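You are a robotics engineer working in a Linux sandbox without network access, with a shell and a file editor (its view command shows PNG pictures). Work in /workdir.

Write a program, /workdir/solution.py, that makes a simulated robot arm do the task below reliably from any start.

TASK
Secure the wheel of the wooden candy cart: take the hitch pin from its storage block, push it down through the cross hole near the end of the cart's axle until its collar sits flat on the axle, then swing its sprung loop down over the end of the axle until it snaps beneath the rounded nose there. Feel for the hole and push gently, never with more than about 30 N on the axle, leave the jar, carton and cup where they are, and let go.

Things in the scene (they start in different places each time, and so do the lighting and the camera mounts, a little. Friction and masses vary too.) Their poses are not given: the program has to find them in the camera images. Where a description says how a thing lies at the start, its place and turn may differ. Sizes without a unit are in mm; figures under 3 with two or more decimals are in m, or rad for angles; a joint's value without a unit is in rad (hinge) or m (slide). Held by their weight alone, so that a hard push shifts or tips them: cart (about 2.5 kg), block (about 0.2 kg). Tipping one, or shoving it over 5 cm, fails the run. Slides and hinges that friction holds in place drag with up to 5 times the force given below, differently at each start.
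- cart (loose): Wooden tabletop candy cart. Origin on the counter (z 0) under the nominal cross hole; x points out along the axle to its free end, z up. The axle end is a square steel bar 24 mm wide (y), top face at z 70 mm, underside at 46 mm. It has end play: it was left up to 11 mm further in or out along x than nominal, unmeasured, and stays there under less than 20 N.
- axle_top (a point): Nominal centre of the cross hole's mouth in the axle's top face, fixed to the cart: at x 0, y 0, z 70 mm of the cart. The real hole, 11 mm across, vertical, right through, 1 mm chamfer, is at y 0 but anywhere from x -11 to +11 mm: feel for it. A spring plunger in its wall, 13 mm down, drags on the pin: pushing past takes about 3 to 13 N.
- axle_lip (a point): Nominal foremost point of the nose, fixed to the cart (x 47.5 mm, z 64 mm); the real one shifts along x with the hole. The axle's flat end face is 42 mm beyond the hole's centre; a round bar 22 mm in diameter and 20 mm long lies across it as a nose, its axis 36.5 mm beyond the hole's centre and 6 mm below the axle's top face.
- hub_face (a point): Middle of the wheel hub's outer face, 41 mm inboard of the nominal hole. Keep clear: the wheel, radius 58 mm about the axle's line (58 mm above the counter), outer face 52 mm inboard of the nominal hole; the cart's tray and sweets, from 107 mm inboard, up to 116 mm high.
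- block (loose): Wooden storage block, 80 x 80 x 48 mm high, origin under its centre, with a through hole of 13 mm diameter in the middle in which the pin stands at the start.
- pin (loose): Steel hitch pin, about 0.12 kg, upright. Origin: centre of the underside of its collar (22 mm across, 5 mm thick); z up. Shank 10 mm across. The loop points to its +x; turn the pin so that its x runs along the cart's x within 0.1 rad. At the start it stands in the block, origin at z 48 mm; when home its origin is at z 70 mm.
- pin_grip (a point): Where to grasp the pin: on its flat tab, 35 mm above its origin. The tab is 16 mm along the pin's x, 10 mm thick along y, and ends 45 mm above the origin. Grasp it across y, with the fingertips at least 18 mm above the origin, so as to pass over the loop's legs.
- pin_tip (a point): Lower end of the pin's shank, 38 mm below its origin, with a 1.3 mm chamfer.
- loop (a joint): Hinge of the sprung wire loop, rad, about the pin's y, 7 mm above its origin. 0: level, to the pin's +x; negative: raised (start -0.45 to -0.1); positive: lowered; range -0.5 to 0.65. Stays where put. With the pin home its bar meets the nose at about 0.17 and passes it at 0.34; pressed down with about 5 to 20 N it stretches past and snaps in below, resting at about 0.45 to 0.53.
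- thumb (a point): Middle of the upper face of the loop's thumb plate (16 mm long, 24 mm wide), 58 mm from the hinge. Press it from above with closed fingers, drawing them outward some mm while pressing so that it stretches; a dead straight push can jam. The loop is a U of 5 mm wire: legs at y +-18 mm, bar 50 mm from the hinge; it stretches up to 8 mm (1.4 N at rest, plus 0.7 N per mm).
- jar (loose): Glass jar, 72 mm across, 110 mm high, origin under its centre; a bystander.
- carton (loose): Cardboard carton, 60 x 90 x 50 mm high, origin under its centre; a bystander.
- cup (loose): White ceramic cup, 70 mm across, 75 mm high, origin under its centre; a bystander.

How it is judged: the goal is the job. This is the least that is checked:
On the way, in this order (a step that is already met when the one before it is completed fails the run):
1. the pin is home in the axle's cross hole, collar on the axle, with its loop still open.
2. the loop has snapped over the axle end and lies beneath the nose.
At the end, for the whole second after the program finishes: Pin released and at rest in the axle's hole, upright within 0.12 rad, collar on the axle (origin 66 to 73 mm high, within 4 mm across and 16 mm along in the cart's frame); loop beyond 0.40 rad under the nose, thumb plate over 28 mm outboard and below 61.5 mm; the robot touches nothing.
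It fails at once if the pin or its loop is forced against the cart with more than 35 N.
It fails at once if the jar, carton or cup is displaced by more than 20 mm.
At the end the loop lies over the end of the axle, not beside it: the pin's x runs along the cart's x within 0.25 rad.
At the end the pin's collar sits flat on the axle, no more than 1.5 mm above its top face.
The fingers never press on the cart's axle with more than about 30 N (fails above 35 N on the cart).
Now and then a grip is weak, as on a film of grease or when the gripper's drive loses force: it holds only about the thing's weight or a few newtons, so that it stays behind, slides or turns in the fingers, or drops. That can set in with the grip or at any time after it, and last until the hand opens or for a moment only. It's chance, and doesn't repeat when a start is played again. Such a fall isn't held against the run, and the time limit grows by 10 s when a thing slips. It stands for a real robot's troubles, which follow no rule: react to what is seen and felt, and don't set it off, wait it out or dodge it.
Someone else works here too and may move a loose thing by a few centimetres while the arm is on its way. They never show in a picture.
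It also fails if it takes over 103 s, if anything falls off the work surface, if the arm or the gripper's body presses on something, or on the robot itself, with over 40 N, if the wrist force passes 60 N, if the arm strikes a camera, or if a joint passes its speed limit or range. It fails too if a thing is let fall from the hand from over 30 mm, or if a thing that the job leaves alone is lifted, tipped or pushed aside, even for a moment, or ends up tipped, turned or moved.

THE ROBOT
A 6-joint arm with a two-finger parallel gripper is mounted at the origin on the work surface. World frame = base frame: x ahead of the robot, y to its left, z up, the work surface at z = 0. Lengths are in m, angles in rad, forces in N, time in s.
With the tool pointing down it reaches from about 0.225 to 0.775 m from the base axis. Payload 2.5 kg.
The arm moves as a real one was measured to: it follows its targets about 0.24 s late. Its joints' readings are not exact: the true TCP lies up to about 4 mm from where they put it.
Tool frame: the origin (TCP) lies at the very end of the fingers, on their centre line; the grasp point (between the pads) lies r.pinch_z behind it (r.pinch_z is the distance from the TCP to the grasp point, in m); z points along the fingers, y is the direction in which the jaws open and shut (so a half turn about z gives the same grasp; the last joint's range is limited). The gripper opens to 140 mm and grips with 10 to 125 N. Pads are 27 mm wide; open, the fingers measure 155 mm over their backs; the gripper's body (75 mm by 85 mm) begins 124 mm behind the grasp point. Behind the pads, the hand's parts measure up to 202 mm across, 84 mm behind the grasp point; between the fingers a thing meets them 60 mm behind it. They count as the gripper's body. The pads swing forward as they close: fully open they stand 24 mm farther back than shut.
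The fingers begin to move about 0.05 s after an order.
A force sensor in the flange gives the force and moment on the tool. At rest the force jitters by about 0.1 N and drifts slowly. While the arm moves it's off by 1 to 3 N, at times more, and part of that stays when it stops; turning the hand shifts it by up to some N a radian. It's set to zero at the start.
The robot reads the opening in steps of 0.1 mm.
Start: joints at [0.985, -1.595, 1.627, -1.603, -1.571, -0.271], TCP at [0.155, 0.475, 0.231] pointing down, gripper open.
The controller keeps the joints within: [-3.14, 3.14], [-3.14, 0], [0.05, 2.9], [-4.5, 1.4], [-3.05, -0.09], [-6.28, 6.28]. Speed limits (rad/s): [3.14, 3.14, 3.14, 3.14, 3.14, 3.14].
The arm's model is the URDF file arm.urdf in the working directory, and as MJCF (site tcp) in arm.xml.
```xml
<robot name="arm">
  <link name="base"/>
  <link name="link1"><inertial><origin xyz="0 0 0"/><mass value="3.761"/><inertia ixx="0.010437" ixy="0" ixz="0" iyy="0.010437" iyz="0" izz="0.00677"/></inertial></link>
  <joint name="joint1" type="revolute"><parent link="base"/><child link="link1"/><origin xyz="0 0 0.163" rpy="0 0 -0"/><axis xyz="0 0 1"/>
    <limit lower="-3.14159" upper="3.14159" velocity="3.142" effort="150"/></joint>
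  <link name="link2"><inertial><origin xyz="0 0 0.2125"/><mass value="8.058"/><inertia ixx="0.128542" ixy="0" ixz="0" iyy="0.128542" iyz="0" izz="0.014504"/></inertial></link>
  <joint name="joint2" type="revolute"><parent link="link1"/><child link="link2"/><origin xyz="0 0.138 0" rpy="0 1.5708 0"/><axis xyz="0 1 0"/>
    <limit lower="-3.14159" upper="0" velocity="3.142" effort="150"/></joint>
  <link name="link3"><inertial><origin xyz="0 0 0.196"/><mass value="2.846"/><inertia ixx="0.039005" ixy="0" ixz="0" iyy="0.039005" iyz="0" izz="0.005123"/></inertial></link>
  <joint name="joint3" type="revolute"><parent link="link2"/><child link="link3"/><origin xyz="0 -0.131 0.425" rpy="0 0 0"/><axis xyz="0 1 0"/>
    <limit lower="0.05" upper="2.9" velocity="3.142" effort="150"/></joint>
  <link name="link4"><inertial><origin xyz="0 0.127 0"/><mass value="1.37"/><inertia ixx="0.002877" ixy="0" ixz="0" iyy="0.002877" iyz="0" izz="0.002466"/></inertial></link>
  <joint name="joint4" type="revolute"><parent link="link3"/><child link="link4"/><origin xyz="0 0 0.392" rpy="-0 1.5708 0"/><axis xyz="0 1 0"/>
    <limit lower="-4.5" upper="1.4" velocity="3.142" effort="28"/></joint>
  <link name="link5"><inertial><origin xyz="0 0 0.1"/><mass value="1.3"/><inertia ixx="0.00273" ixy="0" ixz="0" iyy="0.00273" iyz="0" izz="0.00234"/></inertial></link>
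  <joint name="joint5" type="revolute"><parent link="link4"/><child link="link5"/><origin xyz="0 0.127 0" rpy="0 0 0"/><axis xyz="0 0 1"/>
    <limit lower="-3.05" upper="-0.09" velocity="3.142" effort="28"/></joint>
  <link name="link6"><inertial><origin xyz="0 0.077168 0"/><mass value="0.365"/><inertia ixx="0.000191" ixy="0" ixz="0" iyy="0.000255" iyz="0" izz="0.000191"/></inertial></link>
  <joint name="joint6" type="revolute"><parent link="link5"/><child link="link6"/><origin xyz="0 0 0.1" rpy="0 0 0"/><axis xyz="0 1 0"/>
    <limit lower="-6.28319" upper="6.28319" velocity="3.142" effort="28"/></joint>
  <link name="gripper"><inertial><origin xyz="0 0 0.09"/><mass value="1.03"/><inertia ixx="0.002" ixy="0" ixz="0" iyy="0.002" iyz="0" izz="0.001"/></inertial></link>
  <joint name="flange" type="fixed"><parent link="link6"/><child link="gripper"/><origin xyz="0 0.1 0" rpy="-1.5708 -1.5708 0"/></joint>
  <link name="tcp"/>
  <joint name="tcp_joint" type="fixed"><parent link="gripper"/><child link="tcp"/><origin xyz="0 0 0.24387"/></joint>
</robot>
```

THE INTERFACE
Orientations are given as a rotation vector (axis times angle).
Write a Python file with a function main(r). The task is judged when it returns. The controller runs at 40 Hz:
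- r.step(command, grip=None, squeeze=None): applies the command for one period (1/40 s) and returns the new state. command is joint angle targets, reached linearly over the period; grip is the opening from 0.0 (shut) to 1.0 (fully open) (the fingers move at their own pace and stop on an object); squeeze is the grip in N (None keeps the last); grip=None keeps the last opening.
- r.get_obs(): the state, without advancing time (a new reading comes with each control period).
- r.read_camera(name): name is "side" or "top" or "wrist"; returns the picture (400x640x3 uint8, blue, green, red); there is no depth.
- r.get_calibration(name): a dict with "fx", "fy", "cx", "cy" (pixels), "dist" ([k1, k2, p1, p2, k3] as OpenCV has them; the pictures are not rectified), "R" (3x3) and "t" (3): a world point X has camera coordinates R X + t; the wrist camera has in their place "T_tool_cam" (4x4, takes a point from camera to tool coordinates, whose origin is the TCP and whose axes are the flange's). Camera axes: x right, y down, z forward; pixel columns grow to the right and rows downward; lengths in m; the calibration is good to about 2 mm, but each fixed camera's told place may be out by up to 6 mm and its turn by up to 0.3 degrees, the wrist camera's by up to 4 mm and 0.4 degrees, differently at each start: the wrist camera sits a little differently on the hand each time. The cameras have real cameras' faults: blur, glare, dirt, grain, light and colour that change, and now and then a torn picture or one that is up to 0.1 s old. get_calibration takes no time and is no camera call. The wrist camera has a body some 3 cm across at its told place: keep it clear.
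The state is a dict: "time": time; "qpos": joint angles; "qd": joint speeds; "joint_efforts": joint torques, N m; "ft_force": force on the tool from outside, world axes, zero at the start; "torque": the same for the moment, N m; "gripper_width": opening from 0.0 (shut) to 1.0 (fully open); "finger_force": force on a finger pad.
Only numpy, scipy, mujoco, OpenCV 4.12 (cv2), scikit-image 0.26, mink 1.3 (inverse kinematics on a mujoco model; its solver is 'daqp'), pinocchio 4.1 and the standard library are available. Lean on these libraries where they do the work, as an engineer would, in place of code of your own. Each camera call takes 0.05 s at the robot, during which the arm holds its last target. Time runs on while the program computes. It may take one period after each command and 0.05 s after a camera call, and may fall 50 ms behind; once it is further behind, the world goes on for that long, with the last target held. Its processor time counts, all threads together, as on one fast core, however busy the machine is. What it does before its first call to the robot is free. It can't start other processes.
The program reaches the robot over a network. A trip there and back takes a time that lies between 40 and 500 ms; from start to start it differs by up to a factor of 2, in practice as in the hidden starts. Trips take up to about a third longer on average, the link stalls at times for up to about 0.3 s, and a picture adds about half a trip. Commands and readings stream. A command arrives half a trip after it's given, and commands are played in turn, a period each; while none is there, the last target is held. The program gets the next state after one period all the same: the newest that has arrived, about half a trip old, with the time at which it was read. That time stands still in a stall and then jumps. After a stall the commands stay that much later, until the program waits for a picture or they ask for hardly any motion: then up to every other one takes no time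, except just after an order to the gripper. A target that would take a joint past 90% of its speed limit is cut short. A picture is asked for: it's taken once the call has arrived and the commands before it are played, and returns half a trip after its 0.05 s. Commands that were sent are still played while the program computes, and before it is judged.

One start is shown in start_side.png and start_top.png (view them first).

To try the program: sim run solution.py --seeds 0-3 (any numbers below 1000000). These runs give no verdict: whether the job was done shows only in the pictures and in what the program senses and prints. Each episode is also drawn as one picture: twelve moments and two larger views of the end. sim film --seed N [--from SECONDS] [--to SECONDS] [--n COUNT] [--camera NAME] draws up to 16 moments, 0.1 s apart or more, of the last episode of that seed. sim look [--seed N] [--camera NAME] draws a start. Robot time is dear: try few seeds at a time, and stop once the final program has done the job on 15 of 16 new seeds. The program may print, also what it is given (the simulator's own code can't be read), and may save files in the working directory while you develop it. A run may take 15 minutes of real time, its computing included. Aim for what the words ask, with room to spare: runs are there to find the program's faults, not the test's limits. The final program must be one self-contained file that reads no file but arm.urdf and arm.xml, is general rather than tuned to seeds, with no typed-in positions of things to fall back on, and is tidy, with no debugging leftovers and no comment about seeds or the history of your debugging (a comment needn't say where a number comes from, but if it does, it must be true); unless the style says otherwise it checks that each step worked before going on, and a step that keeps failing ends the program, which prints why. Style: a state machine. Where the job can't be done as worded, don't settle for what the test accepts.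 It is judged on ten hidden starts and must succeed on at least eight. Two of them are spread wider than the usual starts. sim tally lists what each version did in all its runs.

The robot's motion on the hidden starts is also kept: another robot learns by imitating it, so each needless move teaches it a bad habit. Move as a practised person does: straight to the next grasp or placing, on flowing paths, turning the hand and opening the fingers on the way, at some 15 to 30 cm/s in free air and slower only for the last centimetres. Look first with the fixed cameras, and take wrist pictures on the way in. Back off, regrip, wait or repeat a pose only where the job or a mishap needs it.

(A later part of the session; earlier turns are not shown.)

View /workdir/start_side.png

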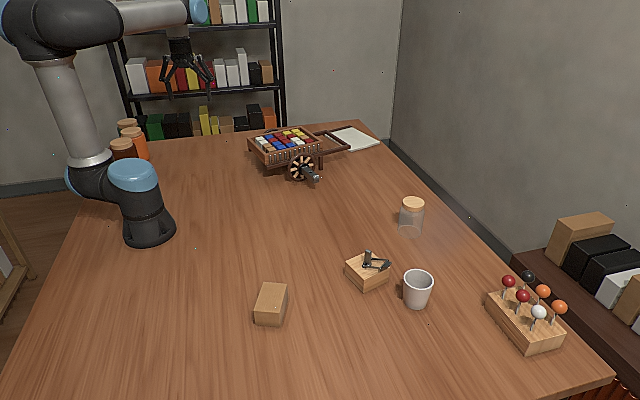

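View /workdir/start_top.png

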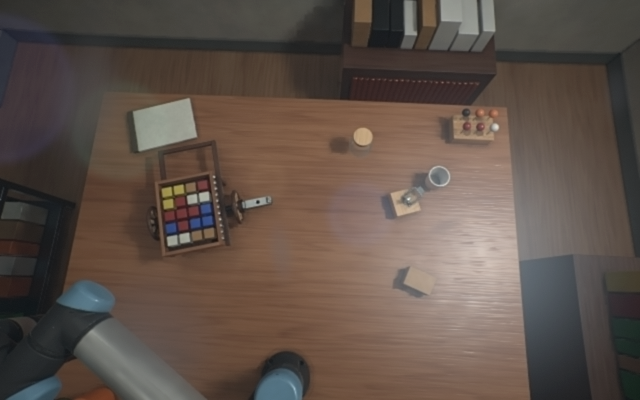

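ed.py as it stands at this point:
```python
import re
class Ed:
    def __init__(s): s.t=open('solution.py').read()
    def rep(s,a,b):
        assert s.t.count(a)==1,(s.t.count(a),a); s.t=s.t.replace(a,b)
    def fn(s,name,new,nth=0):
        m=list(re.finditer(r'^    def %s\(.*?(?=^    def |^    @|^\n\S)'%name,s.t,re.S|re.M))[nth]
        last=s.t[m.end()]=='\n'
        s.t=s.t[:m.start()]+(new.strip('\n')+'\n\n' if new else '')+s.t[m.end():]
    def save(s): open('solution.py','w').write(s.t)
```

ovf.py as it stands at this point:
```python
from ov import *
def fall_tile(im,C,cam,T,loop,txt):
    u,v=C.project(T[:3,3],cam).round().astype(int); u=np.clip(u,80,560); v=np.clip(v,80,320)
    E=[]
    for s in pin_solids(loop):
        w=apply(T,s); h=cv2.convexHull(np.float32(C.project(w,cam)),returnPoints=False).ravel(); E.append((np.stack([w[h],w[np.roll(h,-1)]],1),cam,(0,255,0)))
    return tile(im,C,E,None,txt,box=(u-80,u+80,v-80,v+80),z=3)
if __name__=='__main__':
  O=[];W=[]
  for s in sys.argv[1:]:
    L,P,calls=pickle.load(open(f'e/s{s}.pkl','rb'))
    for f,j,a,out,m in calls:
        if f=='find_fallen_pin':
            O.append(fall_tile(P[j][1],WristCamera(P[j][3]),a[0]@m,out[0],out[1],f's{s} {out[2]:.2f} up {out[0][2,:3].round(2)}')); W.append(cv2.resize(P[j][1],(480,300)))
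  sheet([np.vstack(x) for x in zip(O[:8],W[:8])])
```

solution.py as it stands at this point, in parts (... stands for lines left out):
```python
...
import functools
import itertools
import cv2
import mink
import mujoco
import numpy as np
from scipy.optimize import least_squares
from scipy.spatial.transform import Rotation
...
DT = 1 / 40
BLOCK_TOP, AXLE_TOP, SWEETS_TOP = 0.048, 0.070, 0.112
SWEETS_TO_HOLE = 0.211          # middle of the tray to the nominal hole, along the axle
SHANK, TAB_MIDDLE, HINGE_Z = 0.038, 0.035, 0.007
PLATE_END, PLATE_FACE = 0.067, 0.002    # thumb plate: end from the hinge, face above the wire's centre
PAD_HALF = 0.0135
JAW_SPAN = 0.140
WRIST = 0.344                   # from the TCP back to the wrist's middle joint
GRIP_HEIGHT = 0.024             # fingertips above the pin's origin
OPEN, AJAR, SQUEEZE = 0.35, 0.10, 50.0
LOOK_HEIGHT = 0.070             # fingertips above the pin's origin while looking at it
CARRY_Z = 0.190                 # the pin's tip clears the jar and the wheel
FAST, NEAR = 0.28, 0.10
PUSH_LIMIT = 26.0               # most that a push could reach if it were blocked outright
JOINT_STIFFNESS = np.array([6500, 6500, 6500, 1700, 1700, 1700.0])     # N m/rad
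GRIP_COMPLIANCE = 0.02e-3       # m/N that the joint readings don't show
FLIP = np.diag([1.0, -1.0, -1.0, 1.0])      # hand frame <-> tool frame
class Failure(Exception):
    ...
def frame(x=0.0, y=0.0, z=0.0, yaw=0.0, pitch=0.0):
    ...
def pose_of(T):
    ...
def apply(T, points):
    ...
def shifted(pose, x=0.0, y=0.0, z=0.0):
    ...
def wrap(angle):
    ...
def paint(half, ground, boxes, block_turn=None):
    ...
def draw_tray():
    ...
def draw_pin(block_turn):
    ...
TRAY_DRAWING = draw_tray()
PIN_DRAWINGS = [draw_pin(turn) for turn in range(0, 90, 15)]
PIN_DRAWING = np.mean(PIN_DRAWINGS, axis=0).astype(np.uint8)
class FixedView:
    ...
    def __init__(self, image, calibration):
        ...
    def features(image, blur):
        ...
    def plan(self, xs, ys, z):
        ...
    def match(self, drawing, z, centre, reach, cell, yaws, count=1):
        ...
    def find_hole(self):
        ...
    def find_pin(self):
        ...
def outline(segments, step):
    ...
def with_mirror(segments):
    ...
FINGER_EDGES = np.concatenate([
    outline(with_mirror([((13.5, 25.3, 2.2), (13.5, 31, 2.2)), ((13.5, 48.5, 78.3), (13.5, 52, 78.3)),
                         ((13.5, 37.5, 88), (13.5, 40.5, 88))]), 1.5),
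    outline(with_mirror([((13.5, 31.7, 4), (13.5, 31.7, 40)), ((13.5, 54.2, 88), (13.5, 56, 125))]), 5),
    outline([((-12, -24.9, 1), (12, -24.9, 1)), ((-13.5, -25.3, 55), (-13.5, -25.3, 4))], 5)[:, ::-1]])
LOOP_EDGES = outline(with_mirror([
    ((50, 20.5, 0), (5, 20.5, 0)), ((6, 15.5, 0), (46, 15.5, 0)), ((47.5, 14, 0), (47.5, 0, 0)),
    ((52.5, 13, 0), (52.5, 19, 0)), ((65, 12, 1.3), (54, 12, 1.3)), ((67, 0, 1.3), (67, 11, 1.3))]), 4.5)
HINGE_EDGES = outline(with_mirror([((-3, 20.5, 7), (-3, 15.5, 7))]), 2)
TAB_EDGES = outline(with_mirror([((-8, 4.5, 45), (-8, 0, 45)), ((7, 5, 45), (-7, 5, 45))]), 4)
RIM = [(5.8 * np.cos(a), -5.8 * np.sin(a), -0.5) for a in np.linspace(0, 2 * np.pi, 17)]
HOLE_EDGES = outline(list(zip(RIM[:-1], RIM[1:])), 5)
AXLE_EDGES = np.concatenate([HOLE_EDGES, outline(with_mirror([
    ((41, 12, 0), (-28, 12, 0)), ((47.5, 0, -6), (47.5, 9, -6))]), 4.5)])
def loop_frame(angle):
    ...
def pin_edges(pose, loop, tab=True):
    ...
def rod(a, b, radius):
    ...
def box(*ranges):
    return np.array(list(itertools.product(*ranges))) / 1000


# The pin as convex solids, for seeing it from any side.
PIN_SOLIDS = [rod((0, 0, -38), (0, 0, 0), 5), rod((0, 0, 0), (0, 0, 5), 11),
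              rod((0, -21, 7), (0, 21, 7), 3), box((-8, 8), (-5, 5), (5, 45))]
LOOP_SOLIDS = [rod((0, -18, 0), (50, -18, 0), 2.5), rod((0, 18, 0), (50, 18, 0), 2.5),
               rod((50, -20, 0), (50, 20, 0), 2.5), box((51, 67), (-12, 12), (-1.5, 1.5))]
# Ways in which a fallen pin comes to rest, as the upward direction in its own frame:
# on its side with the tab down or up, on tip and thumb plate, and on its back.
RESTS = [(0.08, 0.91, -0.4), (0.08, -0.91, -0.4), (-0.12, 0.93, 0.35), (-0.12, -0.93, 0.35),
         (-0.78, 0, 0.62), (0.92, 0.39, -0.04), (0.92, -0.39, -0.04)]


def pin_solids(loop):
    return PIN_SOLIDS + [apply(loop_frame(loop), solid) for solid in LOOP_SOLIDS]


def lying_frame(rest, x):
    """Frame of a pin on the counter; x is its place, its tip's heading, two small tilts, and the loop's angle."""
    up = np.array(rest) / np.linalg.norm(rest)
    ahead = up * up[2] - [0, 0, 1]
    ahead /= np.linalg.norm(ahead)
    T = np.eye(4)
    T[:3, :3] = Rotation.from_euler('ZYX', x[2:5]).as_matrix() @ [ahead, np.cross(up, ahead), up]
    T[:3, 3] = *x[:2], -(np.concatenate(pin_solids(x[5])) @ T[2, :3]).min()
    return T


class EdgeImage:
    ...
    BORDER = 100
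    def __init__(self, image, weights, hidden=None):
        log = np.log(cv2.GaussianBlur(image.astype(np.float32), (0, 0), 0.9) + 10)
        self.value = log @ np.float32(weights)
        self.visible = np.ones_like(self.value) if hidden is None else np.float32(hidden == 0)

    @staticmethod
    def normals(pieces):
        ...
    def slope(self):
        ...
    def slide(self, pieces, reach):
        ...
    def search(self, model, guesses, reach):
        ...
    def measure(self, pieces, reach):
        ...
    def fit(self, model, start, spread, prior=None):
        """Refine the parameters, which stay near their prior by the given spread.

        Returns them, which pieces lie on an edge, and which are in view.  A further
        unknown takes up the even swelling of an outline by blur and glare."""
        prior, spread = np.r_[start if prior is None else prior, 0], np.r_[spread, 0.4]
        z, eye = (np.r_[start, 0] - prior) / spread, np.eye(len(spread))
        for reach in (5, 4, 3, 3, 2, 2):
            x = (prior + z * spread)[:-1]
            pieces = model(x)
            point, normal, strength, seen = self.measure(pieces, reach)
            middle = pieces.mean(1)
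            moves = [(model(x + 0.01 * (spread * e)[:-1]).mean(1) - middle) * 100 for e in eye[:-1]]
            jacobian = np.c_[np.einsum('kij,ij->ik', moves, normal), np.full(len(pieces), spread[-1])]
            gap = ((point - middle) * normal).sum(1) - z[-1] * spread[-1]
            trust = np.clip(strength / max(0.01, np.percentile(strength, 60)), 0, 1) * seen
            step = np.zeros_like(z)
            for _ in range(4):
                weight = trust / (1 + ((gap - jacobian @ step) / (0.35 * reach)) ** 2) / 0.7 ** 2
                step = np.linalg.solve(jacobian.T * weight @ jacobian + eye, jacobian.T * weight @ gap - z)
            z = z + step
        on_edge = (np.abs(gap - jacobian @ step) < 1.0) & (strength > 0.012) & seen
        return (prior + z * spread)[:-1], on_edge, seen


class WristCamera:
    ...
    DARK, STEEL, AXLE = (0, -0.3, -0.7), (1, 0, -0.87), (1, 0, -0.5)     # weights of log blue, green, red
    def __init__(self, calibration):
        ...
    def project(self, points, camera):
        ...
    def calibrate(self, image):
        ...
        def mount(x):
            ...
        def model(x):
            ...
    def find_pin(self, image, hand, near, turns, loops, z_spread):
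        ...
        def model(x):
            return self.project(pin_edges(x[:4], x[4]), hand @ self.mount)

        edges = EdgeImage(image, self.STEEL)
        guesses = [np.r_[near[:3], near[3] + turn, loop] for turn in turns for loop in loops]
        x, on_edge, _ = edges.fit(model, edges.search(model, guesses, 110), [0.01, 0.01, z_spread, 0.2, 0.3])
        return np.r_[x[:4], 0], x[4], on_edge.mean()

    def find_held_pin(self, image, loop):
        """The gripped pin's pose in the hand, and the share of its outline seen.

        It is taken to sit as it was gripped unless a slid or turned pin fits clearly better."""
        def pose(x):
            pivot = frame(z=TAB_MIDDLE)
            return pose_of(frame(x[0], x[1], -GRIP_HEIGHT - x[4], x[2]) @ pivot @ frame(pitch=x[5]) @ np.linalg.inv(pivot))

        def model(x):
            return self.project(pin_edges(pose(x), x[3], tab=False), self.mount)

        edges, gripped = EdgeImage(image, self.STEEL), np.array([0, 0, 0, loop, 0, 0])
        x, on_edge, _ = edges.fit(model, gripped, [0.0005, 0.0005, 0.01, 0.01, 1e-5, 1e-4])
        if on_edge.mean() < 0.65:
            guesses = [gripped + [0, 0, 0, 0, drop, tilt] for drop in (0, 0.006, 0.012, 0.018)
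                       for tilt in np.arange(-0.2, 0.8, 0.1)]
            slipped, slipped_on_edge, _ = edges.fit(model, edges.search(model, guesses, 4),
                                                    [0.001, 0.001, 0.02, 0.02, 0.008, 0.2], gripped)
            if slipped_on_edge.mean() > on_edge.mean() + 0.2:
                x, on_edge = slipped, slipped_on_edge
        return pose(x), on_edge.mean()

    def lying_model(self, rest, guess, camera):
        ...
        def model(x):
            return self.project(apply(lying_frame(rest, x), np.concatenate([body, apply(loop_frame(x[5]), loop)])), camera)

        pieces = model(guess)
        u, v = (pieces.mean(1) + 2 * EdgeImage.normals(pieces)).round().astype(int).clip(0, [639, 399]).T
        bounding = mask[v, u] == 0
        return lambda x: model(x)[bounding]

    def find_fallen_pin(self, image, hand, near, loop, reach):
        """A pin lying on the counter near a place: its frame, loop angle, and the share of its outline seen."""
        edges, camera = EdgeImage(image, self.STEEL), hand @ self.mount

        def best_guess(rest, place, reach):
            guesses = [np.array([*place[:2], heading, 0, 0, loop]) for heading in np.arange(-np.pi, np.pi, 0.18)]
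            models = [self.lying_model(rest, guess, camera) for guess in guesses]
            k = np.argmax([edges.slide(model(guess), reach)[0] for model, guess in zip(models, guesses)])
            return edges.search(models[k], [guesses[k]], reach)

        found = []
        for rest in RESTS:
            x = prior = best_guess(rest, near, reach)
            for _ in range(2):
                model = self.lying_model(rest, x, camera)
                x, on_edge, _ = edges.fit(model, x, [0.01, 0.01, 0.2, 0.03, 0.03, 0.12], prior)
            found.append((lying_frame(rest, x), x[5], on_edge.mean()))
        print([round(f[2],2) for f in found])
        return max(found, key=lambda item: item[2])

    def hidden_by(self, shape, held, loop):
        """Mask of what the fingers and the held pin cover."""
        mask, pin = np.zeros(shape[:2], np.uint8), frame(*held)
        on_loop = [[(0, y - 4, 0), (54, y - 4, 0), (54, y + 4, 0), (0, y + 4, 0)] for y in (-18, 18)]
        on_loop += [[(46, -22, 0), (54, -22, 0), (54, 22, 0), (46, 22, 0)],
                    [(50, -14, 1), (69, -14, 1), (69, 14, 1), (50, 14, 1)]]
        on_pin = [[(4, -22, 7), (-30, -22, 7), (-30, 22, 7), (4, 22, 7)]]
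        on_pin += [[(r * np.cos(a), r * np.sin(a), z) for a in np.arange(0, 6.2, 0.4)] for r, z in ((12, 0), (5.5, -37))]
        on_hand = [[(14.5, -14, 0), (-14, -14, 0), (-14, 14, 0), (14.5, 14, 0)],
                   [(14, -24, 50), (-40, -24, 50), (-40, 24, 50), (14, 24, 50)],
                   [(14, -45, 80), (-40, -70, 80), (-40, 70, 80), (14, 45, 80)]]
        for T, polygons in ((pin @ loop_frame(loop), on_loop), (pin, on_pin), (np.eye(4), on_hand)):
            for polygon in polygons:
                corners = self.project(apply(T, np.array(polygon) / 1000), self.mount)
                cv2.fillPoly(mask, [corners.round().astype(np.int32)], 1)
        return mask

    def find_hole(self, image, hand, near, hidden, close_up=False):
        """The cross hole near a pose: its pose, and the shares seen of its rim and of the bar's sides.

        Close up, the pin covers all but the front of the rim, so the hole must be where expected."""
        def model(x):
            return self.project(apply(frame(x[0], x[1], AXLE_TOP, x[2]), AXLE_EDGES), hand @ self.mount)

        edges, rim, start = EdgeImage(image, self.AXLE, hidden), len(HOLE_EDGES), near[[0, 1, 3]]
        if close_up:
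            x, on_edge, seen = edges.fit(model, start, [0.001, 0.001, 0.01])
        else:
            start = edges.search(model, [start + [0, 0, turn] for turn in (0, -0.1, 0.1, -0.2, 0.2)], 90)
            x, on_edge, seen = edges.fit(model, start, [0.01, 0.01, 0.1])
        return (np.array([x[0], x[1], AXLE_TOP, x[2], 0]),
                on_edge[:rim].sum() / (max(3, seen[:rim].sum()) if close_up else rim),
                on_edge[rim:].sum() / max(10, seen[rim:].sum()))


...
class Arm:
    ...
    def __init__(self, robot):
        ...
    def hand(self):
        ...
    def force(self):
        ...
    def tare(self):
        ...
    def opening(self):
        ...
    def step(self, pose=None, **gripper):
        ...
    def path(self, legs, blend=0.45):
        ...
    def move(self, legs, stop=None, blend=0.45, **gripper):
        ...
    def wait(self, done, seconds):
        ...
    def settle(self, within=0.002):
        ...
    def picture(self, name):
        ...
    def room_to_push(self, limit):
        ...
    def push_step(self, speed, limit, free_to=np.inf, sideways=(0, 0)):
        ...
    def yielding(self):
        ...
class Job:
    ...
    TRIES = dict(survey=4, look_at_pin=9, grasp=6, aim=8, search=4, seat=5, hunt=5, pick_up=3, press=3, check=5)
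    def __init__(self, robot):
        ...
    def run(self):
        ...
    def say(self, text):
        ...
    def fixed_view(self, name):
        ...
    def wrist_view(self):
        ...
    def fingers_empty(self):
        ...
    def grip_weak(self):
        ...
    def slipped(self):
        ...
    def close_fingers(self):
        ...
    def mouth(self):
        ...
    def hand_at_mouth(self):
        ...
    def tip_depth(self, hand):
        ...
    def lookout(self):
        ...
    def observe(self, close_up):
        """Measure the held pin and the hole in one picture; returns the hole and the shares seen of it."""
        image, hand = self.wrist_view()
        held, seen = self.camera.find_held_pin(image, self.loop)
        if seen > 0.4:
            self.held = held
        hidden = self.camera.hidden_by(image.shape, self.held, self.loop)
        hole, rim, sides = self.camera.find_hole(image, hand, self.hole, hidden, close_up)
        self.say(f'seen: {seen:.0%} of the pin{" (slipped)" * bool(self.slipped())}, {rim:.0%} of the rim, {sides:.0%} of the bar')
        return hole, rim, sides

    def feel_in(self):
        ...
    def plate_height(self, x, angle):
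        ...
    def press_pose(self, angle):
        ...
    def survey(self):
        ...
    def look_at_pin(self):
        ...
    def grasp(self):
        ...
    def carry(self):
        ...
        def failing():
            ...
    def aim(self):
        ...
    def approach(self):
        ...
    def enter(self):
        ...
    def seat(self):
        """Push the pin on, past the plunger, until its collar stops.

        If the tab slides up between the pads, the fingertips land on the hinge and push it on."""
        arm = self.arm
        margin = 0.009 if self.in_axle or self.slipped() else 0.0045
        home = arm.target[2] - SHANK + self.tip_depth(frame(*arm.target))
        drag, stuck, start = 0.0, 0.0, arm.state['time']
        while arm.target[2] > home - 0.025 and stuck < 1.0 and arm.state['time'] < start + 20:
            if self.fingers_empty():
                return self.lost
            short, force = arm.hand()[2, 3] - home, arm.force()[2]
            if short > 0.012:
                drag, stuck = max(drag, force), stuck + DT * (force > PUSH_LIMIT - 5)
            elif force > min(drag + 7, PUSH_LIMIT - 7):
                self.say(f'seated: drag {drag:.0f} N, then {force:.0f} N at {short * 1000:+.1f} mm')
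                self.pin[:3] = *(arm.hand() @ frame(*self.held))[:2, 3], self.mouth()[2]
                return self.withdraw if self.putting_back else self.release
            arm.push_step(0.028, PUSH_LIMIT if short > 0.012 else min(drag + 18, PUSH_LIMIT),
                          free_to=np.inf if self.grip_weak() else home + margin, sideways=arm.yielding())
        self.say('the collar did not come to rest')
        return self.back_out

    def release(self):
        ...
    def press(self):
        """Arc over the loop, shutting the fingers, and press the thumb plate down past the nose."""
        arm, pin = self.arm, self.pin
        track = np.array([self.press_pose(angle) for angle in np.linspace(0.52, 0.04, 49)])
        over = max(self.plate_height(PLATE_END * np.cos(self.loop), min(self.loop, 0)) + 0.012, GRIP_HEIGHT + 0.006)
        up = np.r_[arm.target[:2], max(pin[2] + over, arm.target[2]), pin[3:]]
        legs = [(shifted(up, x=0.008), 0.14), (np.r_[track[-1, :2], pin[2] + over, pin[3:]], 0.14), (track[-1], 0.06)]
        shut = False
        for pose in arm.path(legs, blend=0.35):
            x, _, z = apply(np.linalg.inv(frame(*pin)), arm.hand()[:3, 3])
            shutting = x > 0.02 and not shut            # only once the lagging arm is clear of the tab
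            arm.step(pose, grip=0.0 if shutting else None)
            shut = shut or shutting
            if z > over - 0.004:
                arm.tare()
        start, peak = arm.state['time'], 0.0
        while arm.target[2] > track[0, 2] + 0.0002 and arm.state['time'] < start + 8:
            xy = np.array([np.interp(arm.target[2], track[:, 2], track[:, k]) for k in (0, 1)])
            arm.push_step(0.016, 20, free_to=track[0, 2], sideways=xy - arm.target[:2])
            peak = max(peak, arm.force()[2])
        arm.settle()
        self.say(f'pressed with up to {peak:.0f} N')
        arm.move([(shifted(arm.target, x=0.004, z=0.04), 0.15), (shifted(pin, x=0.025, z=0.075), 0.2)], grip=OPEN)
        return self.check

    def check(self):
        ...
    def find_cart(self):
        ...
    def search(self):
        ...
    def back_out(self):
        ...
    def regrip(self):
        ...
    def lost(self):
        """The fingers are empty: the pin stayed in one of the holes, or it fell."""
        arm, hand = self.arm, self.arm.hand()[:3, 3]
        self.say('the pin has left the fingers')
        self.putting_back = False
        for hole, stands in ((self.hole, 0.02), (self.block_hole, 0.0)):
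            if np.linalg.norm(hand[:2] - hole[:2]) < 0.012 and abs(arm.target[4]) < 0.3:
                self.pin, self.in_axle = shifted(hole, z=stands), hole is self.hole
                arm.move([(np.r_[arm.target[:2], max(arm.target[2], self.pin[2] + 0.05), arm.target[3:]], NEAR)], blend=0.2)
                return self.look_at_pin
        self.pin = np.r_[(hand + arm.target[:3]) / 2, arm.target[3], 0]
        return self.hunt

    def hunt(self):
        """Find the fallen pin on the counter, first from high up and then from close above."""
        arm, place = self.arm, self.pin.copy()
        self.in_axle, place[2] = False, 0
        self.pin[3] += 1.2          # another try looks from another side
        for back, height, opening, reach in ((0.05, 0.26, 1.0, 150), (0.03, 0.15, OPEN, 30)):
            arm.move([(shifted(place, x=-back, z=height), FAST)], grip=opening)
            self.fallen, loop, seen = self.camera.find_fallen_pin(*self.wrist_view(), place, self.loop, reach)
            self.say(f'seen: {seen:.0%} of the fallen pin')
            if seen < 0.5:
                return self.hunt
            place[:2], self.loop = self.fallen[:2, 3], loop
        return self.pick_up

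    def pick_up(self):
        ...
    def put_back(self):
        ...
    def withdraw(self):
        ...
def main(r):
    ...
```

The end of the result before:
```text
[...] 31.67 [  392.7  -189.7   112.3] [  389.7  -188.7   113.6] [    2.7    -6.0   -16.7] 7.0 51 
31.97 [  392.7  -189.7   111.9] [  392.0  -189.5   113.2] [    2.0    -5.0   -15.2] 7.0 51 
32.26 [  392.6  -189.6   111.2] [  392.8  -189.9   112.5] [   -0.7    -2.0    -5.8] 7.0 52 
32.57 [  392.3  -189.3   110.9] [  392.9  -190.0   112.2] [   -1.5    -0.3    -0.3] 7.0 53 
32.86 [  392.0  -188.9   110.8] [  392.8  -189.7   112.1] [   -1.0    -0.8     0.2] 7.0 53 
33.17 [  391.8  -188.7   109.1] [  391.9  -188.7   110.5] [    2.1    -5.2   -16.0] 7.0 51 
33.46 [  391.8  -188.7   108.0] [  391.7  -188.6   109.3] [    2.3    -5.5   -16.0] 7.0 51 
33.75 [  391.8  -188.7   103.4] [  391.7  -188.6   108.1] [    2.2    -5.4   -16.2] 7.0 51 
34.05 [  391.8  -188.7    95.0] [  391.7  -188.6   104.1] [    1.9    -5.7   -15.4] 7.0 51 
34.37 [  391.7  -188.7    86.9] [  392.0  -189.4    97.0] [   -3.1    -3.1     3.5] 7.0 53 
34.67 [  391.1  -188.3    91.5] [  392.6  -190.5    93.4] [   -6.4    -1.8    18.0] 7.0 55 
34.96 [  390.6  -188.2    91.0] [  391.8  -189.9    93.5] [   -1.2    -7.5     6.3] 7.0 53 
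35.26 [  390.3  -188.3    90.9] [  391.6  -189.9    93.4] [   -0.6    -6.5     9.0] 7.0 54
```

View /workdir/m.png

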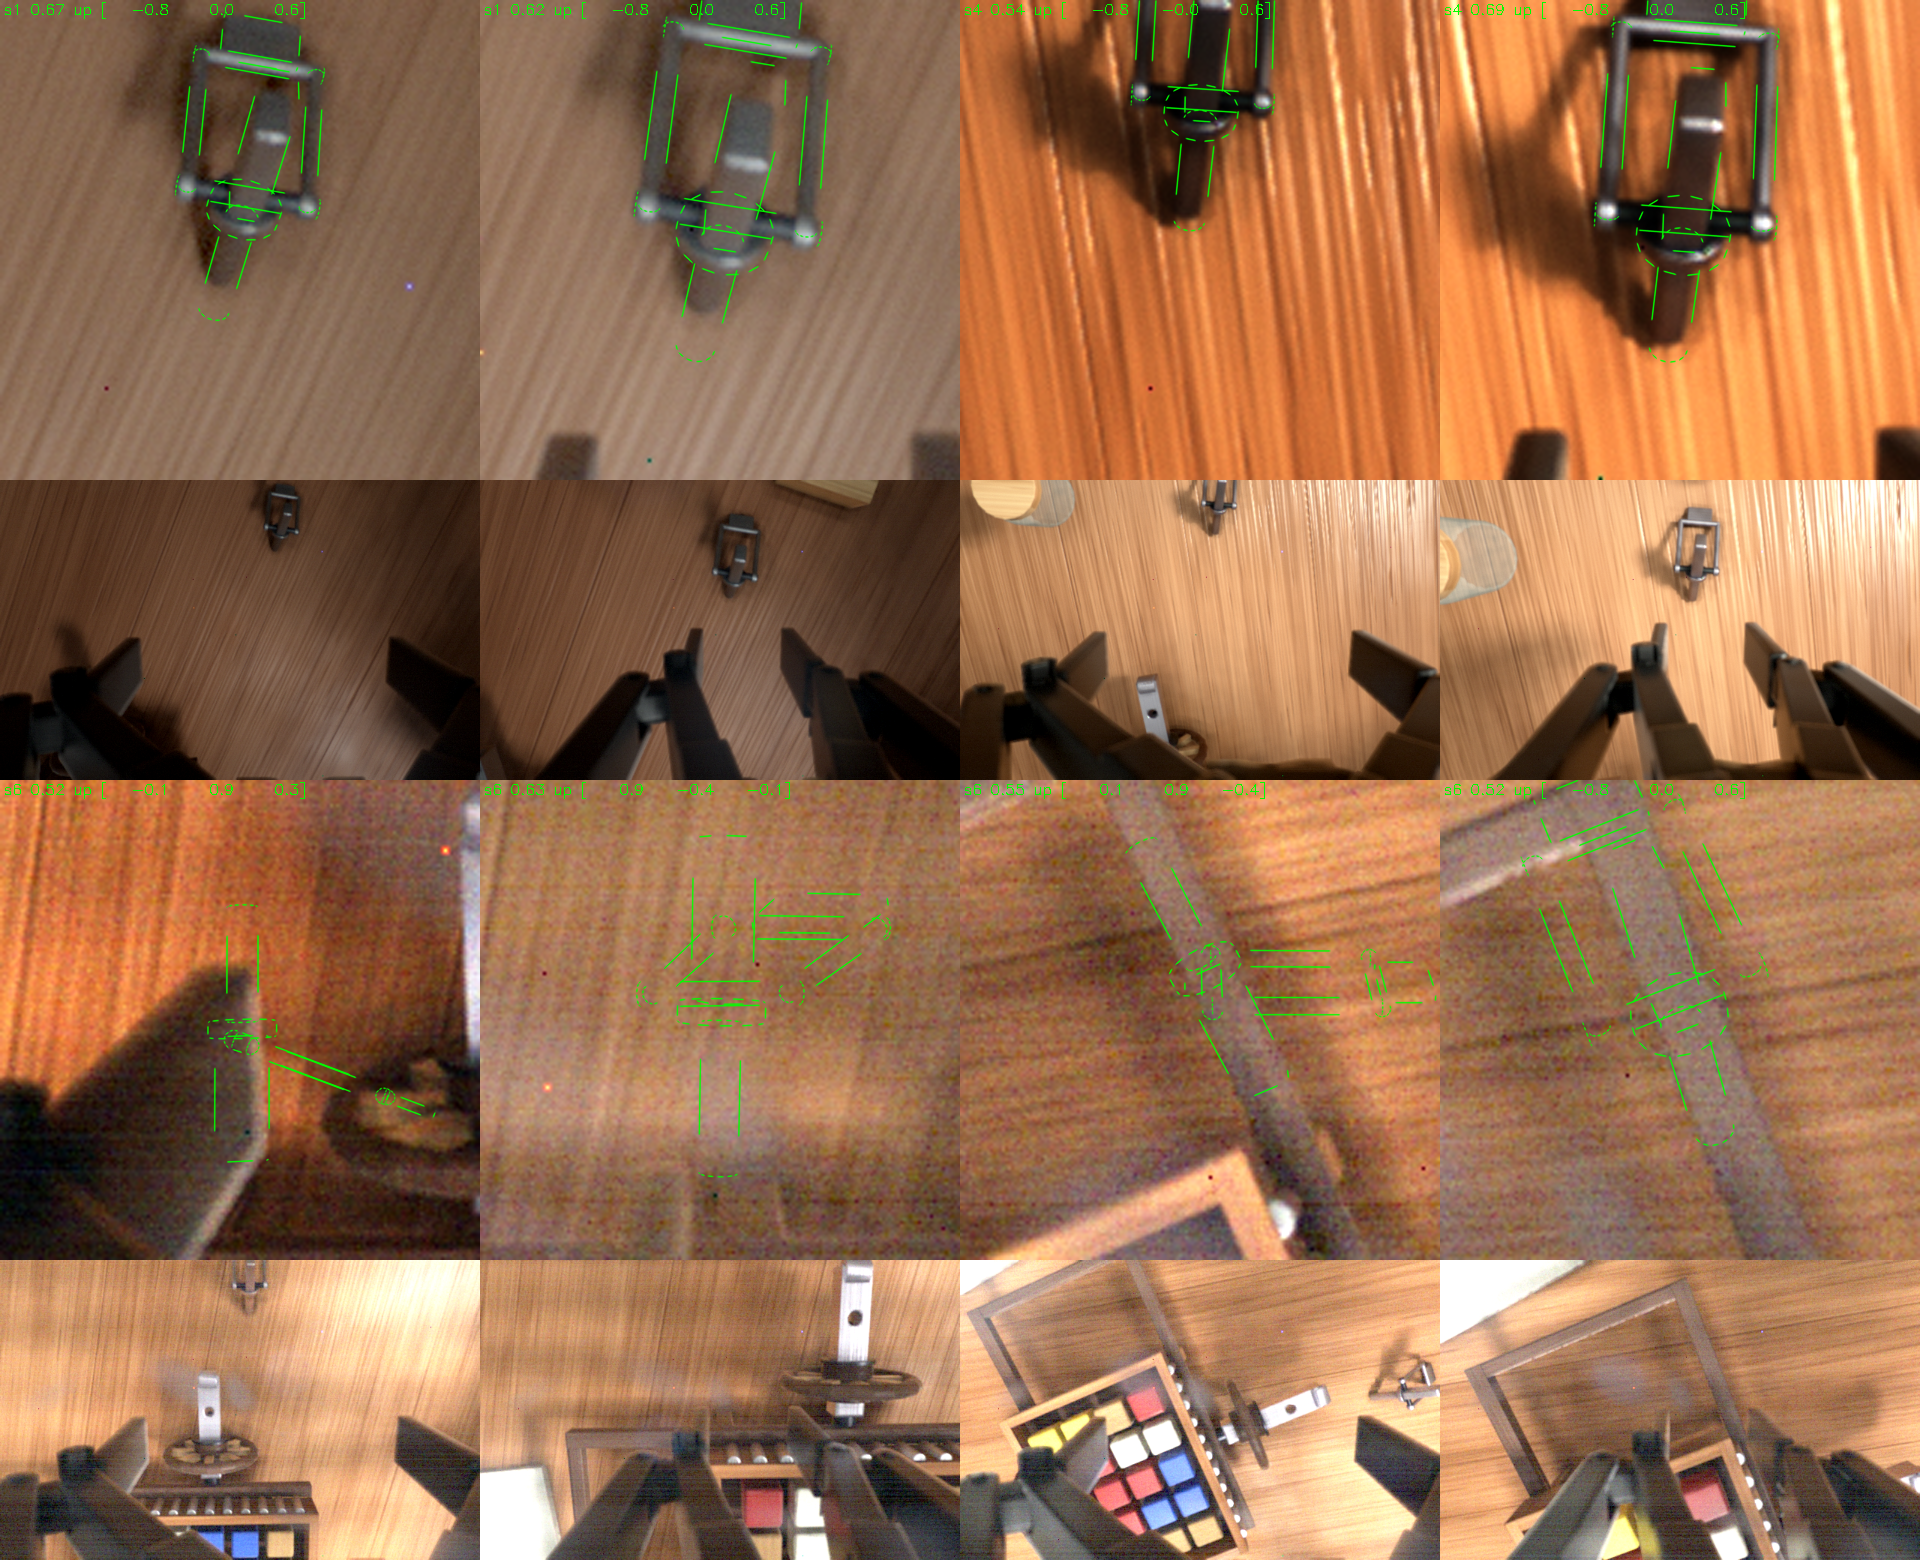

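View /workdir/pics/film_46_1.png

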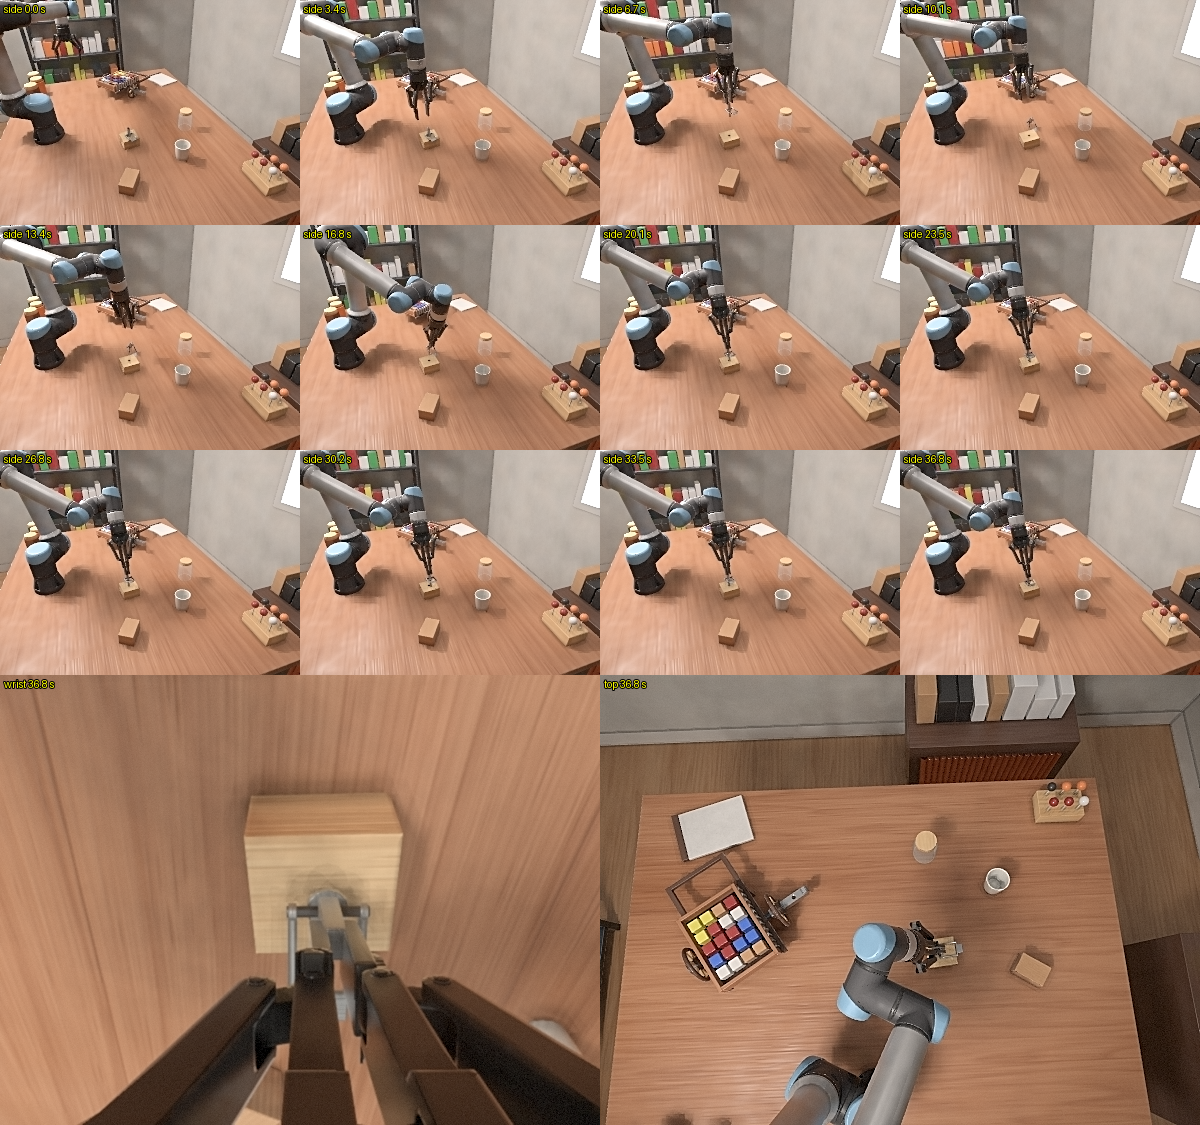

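```bash
cd /workdir; python - <<'E'
from ed import *
e=Ed()
a=e.t.index("# Ways in which a fallen pin"); b=e.t.index("def pin_solids")
e.t=e.t[:a]+'''# Ways in which a fallen pin rests, as the points (mm) of pin and loop that touch the counter:
# on tip and thumb plate, or on either side with the tab or the tip down.
RESTS = [([(4.5, 0, -37.5)], [(67, 12, -1.5), (67, -12, -1.5)])] + [
    ([end, (0, 21.5 * side, 7)], [(50, 20.5 * side, 0)])
    for side in (1, -1) for end in ((-8, 5 * side, 45), (0, 4.5 * side, -37.5))]


'''+e.t[b:]
e.rep('''    up = np.array(rest) / np.linalg.norm(rest)
''','''    a, b, c = *np.divide(rest[0], 1000), *apply(loop_frame(x[5]), np.divide(rest[1], 1000))
    up = np.cross(b - a, c - a)
    up /= np.linalg.norm(up) * -np.sign(up @ a)
''')
e.rep("-(np.concatenate(pin_solids(x[5])) @ T[2, :3]).min()","-up @ a")
e.rep("[0.01, 0.01, 0.2, 0.03, 0.03, 0.12]","[0.01, 0.01, 0.2, 0.015, 0.015, 0.1]")
e.rep('''np.float32(hidden == 0)
''','''np.float32(hidden == 0)
        grain = np.median(np.abs(np.diff(self.value[:200, 200:450:2], axis=0)))
        self.weakest_edge = max(0.012, 3 * grain)
''')
e.rep("(strength > 0.012)","(strength > self.weakest_edge)")
e.rep("edges, camera = EdgeImage(image, self.STEEL), hand @ self.mount","""fingers = [[(14, y, 0), (-14, y, 0), (-14, y, 65), (-40, 0, 140), (20, y * 3, 140), (14, y * 2.4, 75), (14, y * 1.4, 0)]
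                   for y in (24, -24)]
        edges, camera = EdgeImage(image, self.STEEL, self.mask(image.shape, [(np.eye(4), fingers)])), hand @ self.mount""")
e.rep('''    def hidden_by(self''','''    def mask(self, shape, groups):
        """Mask of convex shapes, given as groups of (frame in the hand, lists of corners in mm)."""
        mask = np.zeros(shape[:2], np.uint8)
        for T, shapes in groups:
            for corners in shapes:
                pixels = self.project(apply(T, np.divide(corners, 1000)), self.mount)
                cv2.fillConvexPoly(mask, cv2.convexHull(pixels.round().astype(np.int32)), 1)
        return mask

    def hidden_by(self''')
e.rep("mask, pin = np.zeros(shape[:2], np.uint8), frame(*held)","pin = frame(*held)")
a=e.t.index("        for T, polygons in ((pin @"); b=e.t.index("    def find_hole(self, image")
e.t=e.t[:a]+"        return self.mask(shape, [(pin @ loop_frame(loop), on_loop), (pin, on_pin), (np.eye(4), on_hand)])\n\n"+e.t[b:]
e.rep("        print([round(f[2],2) for f in found])\n","        print([round(float(f[2]),2) for f in found])\n")
e.rep("for back, height, opening, reach in ((0.05, 0.26, 1.0, 150), (0.03, 0.15, OPEN, 30)):","for back, height, reach in ((0.02, 0.30, 170), (0.02, 0.15, 30)):")
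e.rep("grip=opening)","grip=OPEN)")
e.rep("self.pin = np.r_[(hand + arm.target[:3]) / 2, arm.target[3], 0]","self.pin = np.r_[hand - 0.25 * (arm.target[:3] - hand), arm.target[3], 0]")
e.rep("arm.push_step(0.028, PUSH","arm.push_step(0.015 if self.putting_back else 0.028, PUSH")
e.save()
E
cat > re.py.tmp <<'E'
E
rm re.py.tmp; cat > replay.py <<'E'
from ovf import *
import glob
np.set_printoptions(formatter=None,precision=2)
O=[]
for f in sorted(glob.glob('e/s*.pkl')):
    L,P,calls=pickle.load(open(f,'rb')); out=[]
    for n,j,a,o,m in calls:
        C=WristCamera(P[j][3]); C.mount=m; im=P[j][1]
        try: r=getattr(C,n)(im,*(a[-1:] if n=='find_held_pin' else a))
        except Exception as ex: print(ex); continue
        if n=='calibrate': out.append('cal %.2f'%r)
        elif n=='find_hole': out.append('hole %.2f/%.2f'%r[1:])
        elif n=='find_held_pin': out.append('held %.2f%s'%(r[1],'S'*int(abs(r[0][4])>.01)))
        else: out.append('%s %.2f(%.2f)'%(n[5:9],r[2],r[1]))
        if n=='find_fallen_pin': O.append(fall_tile(im,C,a[0]@m,r[0],r[1],f'{f} {r[2]:.2f}'))
    print(f,'%.3f'%EdgeImage(im,C.STEEL).weakest_edge,' '.join(out))
if O: sheet(O[:16])
E
python replay.py
```

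View /workdir/m.png

```text
e/s0.pkl 0.012 cal 0.78 pin 0.87(-0.28) pin 0.78(-0.29) held 0.62 hole 1.00/0.88 held 0.69 hole 1.00/1.00 pin 0.60(0.42)
[0.83, 0.35, 0.35, 0.4, 0.33]
[0.71, 0.35, 0.3, 0.33, 0.34]
e/s1.pkl 0.023 cal 0.81 pin 0.90(-0.13) fall 0.83(0.01) fall 0.71(0.03)
e/s2.pkl 0.012 cal 0.90 pin 0.62(-0.22) held 0.78 hole 1.00/0.97 held 0.60 hole 0.00/0.00 held 0.78 hole 1.00/0.88 held 0.71 hole 0.75/0.80 pin 0.74(0.44)
e/s3.pkl 0.012 cal 0.86 pin 0.74(-0.29) pin 0.74(-0.26) held 0.53 hole 0.50/0.09 pin 0.74(0.43)
[0.55, 0.28, 0.26, 0.35, 0.33]
[0.73, 0.42, 0.53, 0.42, 0.39]
e/s4.pkl 0.012 cal 0.80 pin 0.91(-0.36) fall 0.55(-0.36) fall 0.73(-0.32) pin 0.88(-0.29) held 0.97 hole 1.00/0.82 held 0.90 hole 1.00/1.00 pin 0.79(0.45)
e/s5.pkl 0.015 cal 0.86 pin 0.76(-0.43) held 0.76 hole 1.00/0.88 held 0.74 hole 0.83/0.60 pin 0.76(0.42)
[0.51, 0.19, 0.17, 0.28, 0.23]
[0.09, 0.06, 0.06, 0.03, 0.05]
[0.13, 0.17, 0.18, 0.22, 0.22]
[0.16, 0.17, 0.18, 0.22, 0.26]
e/s6.pkl 0.064 cal 0.81 pin 0.85(-0.27) fall 0.51(-0.23) fall 0.09(-0.51) fall 0.22(-0.42) fall 0.26(-0.37)
e/s7.pkl 0.012 cal 0.80 pin 0.84(-0.44) held 0.79 hole 0.94/0.88 held 0.67 hole 1.00/1.00 pin 0.69(0.49)
e/s8.pkl 0.012 cal 0.64 pin 0.81(-0.28) held 0.78 hole 1.00/0.85 held 0.72 hole 1.00/1.00 pin 0.69(0.46)
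e/s9.pkl 0.012 cal 0.86 pin 0.91(-0.15) held 0.83 hole 1.00/0.94 held 0.55 hole 0.00/0.00 held 0.74 hole 1.00/0.79 held 0.78 hole 0.67/1.00 pin 0.40(-0.25) pin 0.43(-0.23) pin 0.41(-0.20) pin 0.35(-0.21) pin 0.41(-0.24) pin 0.43(-0.23) pin 0.43(-0.22)
```

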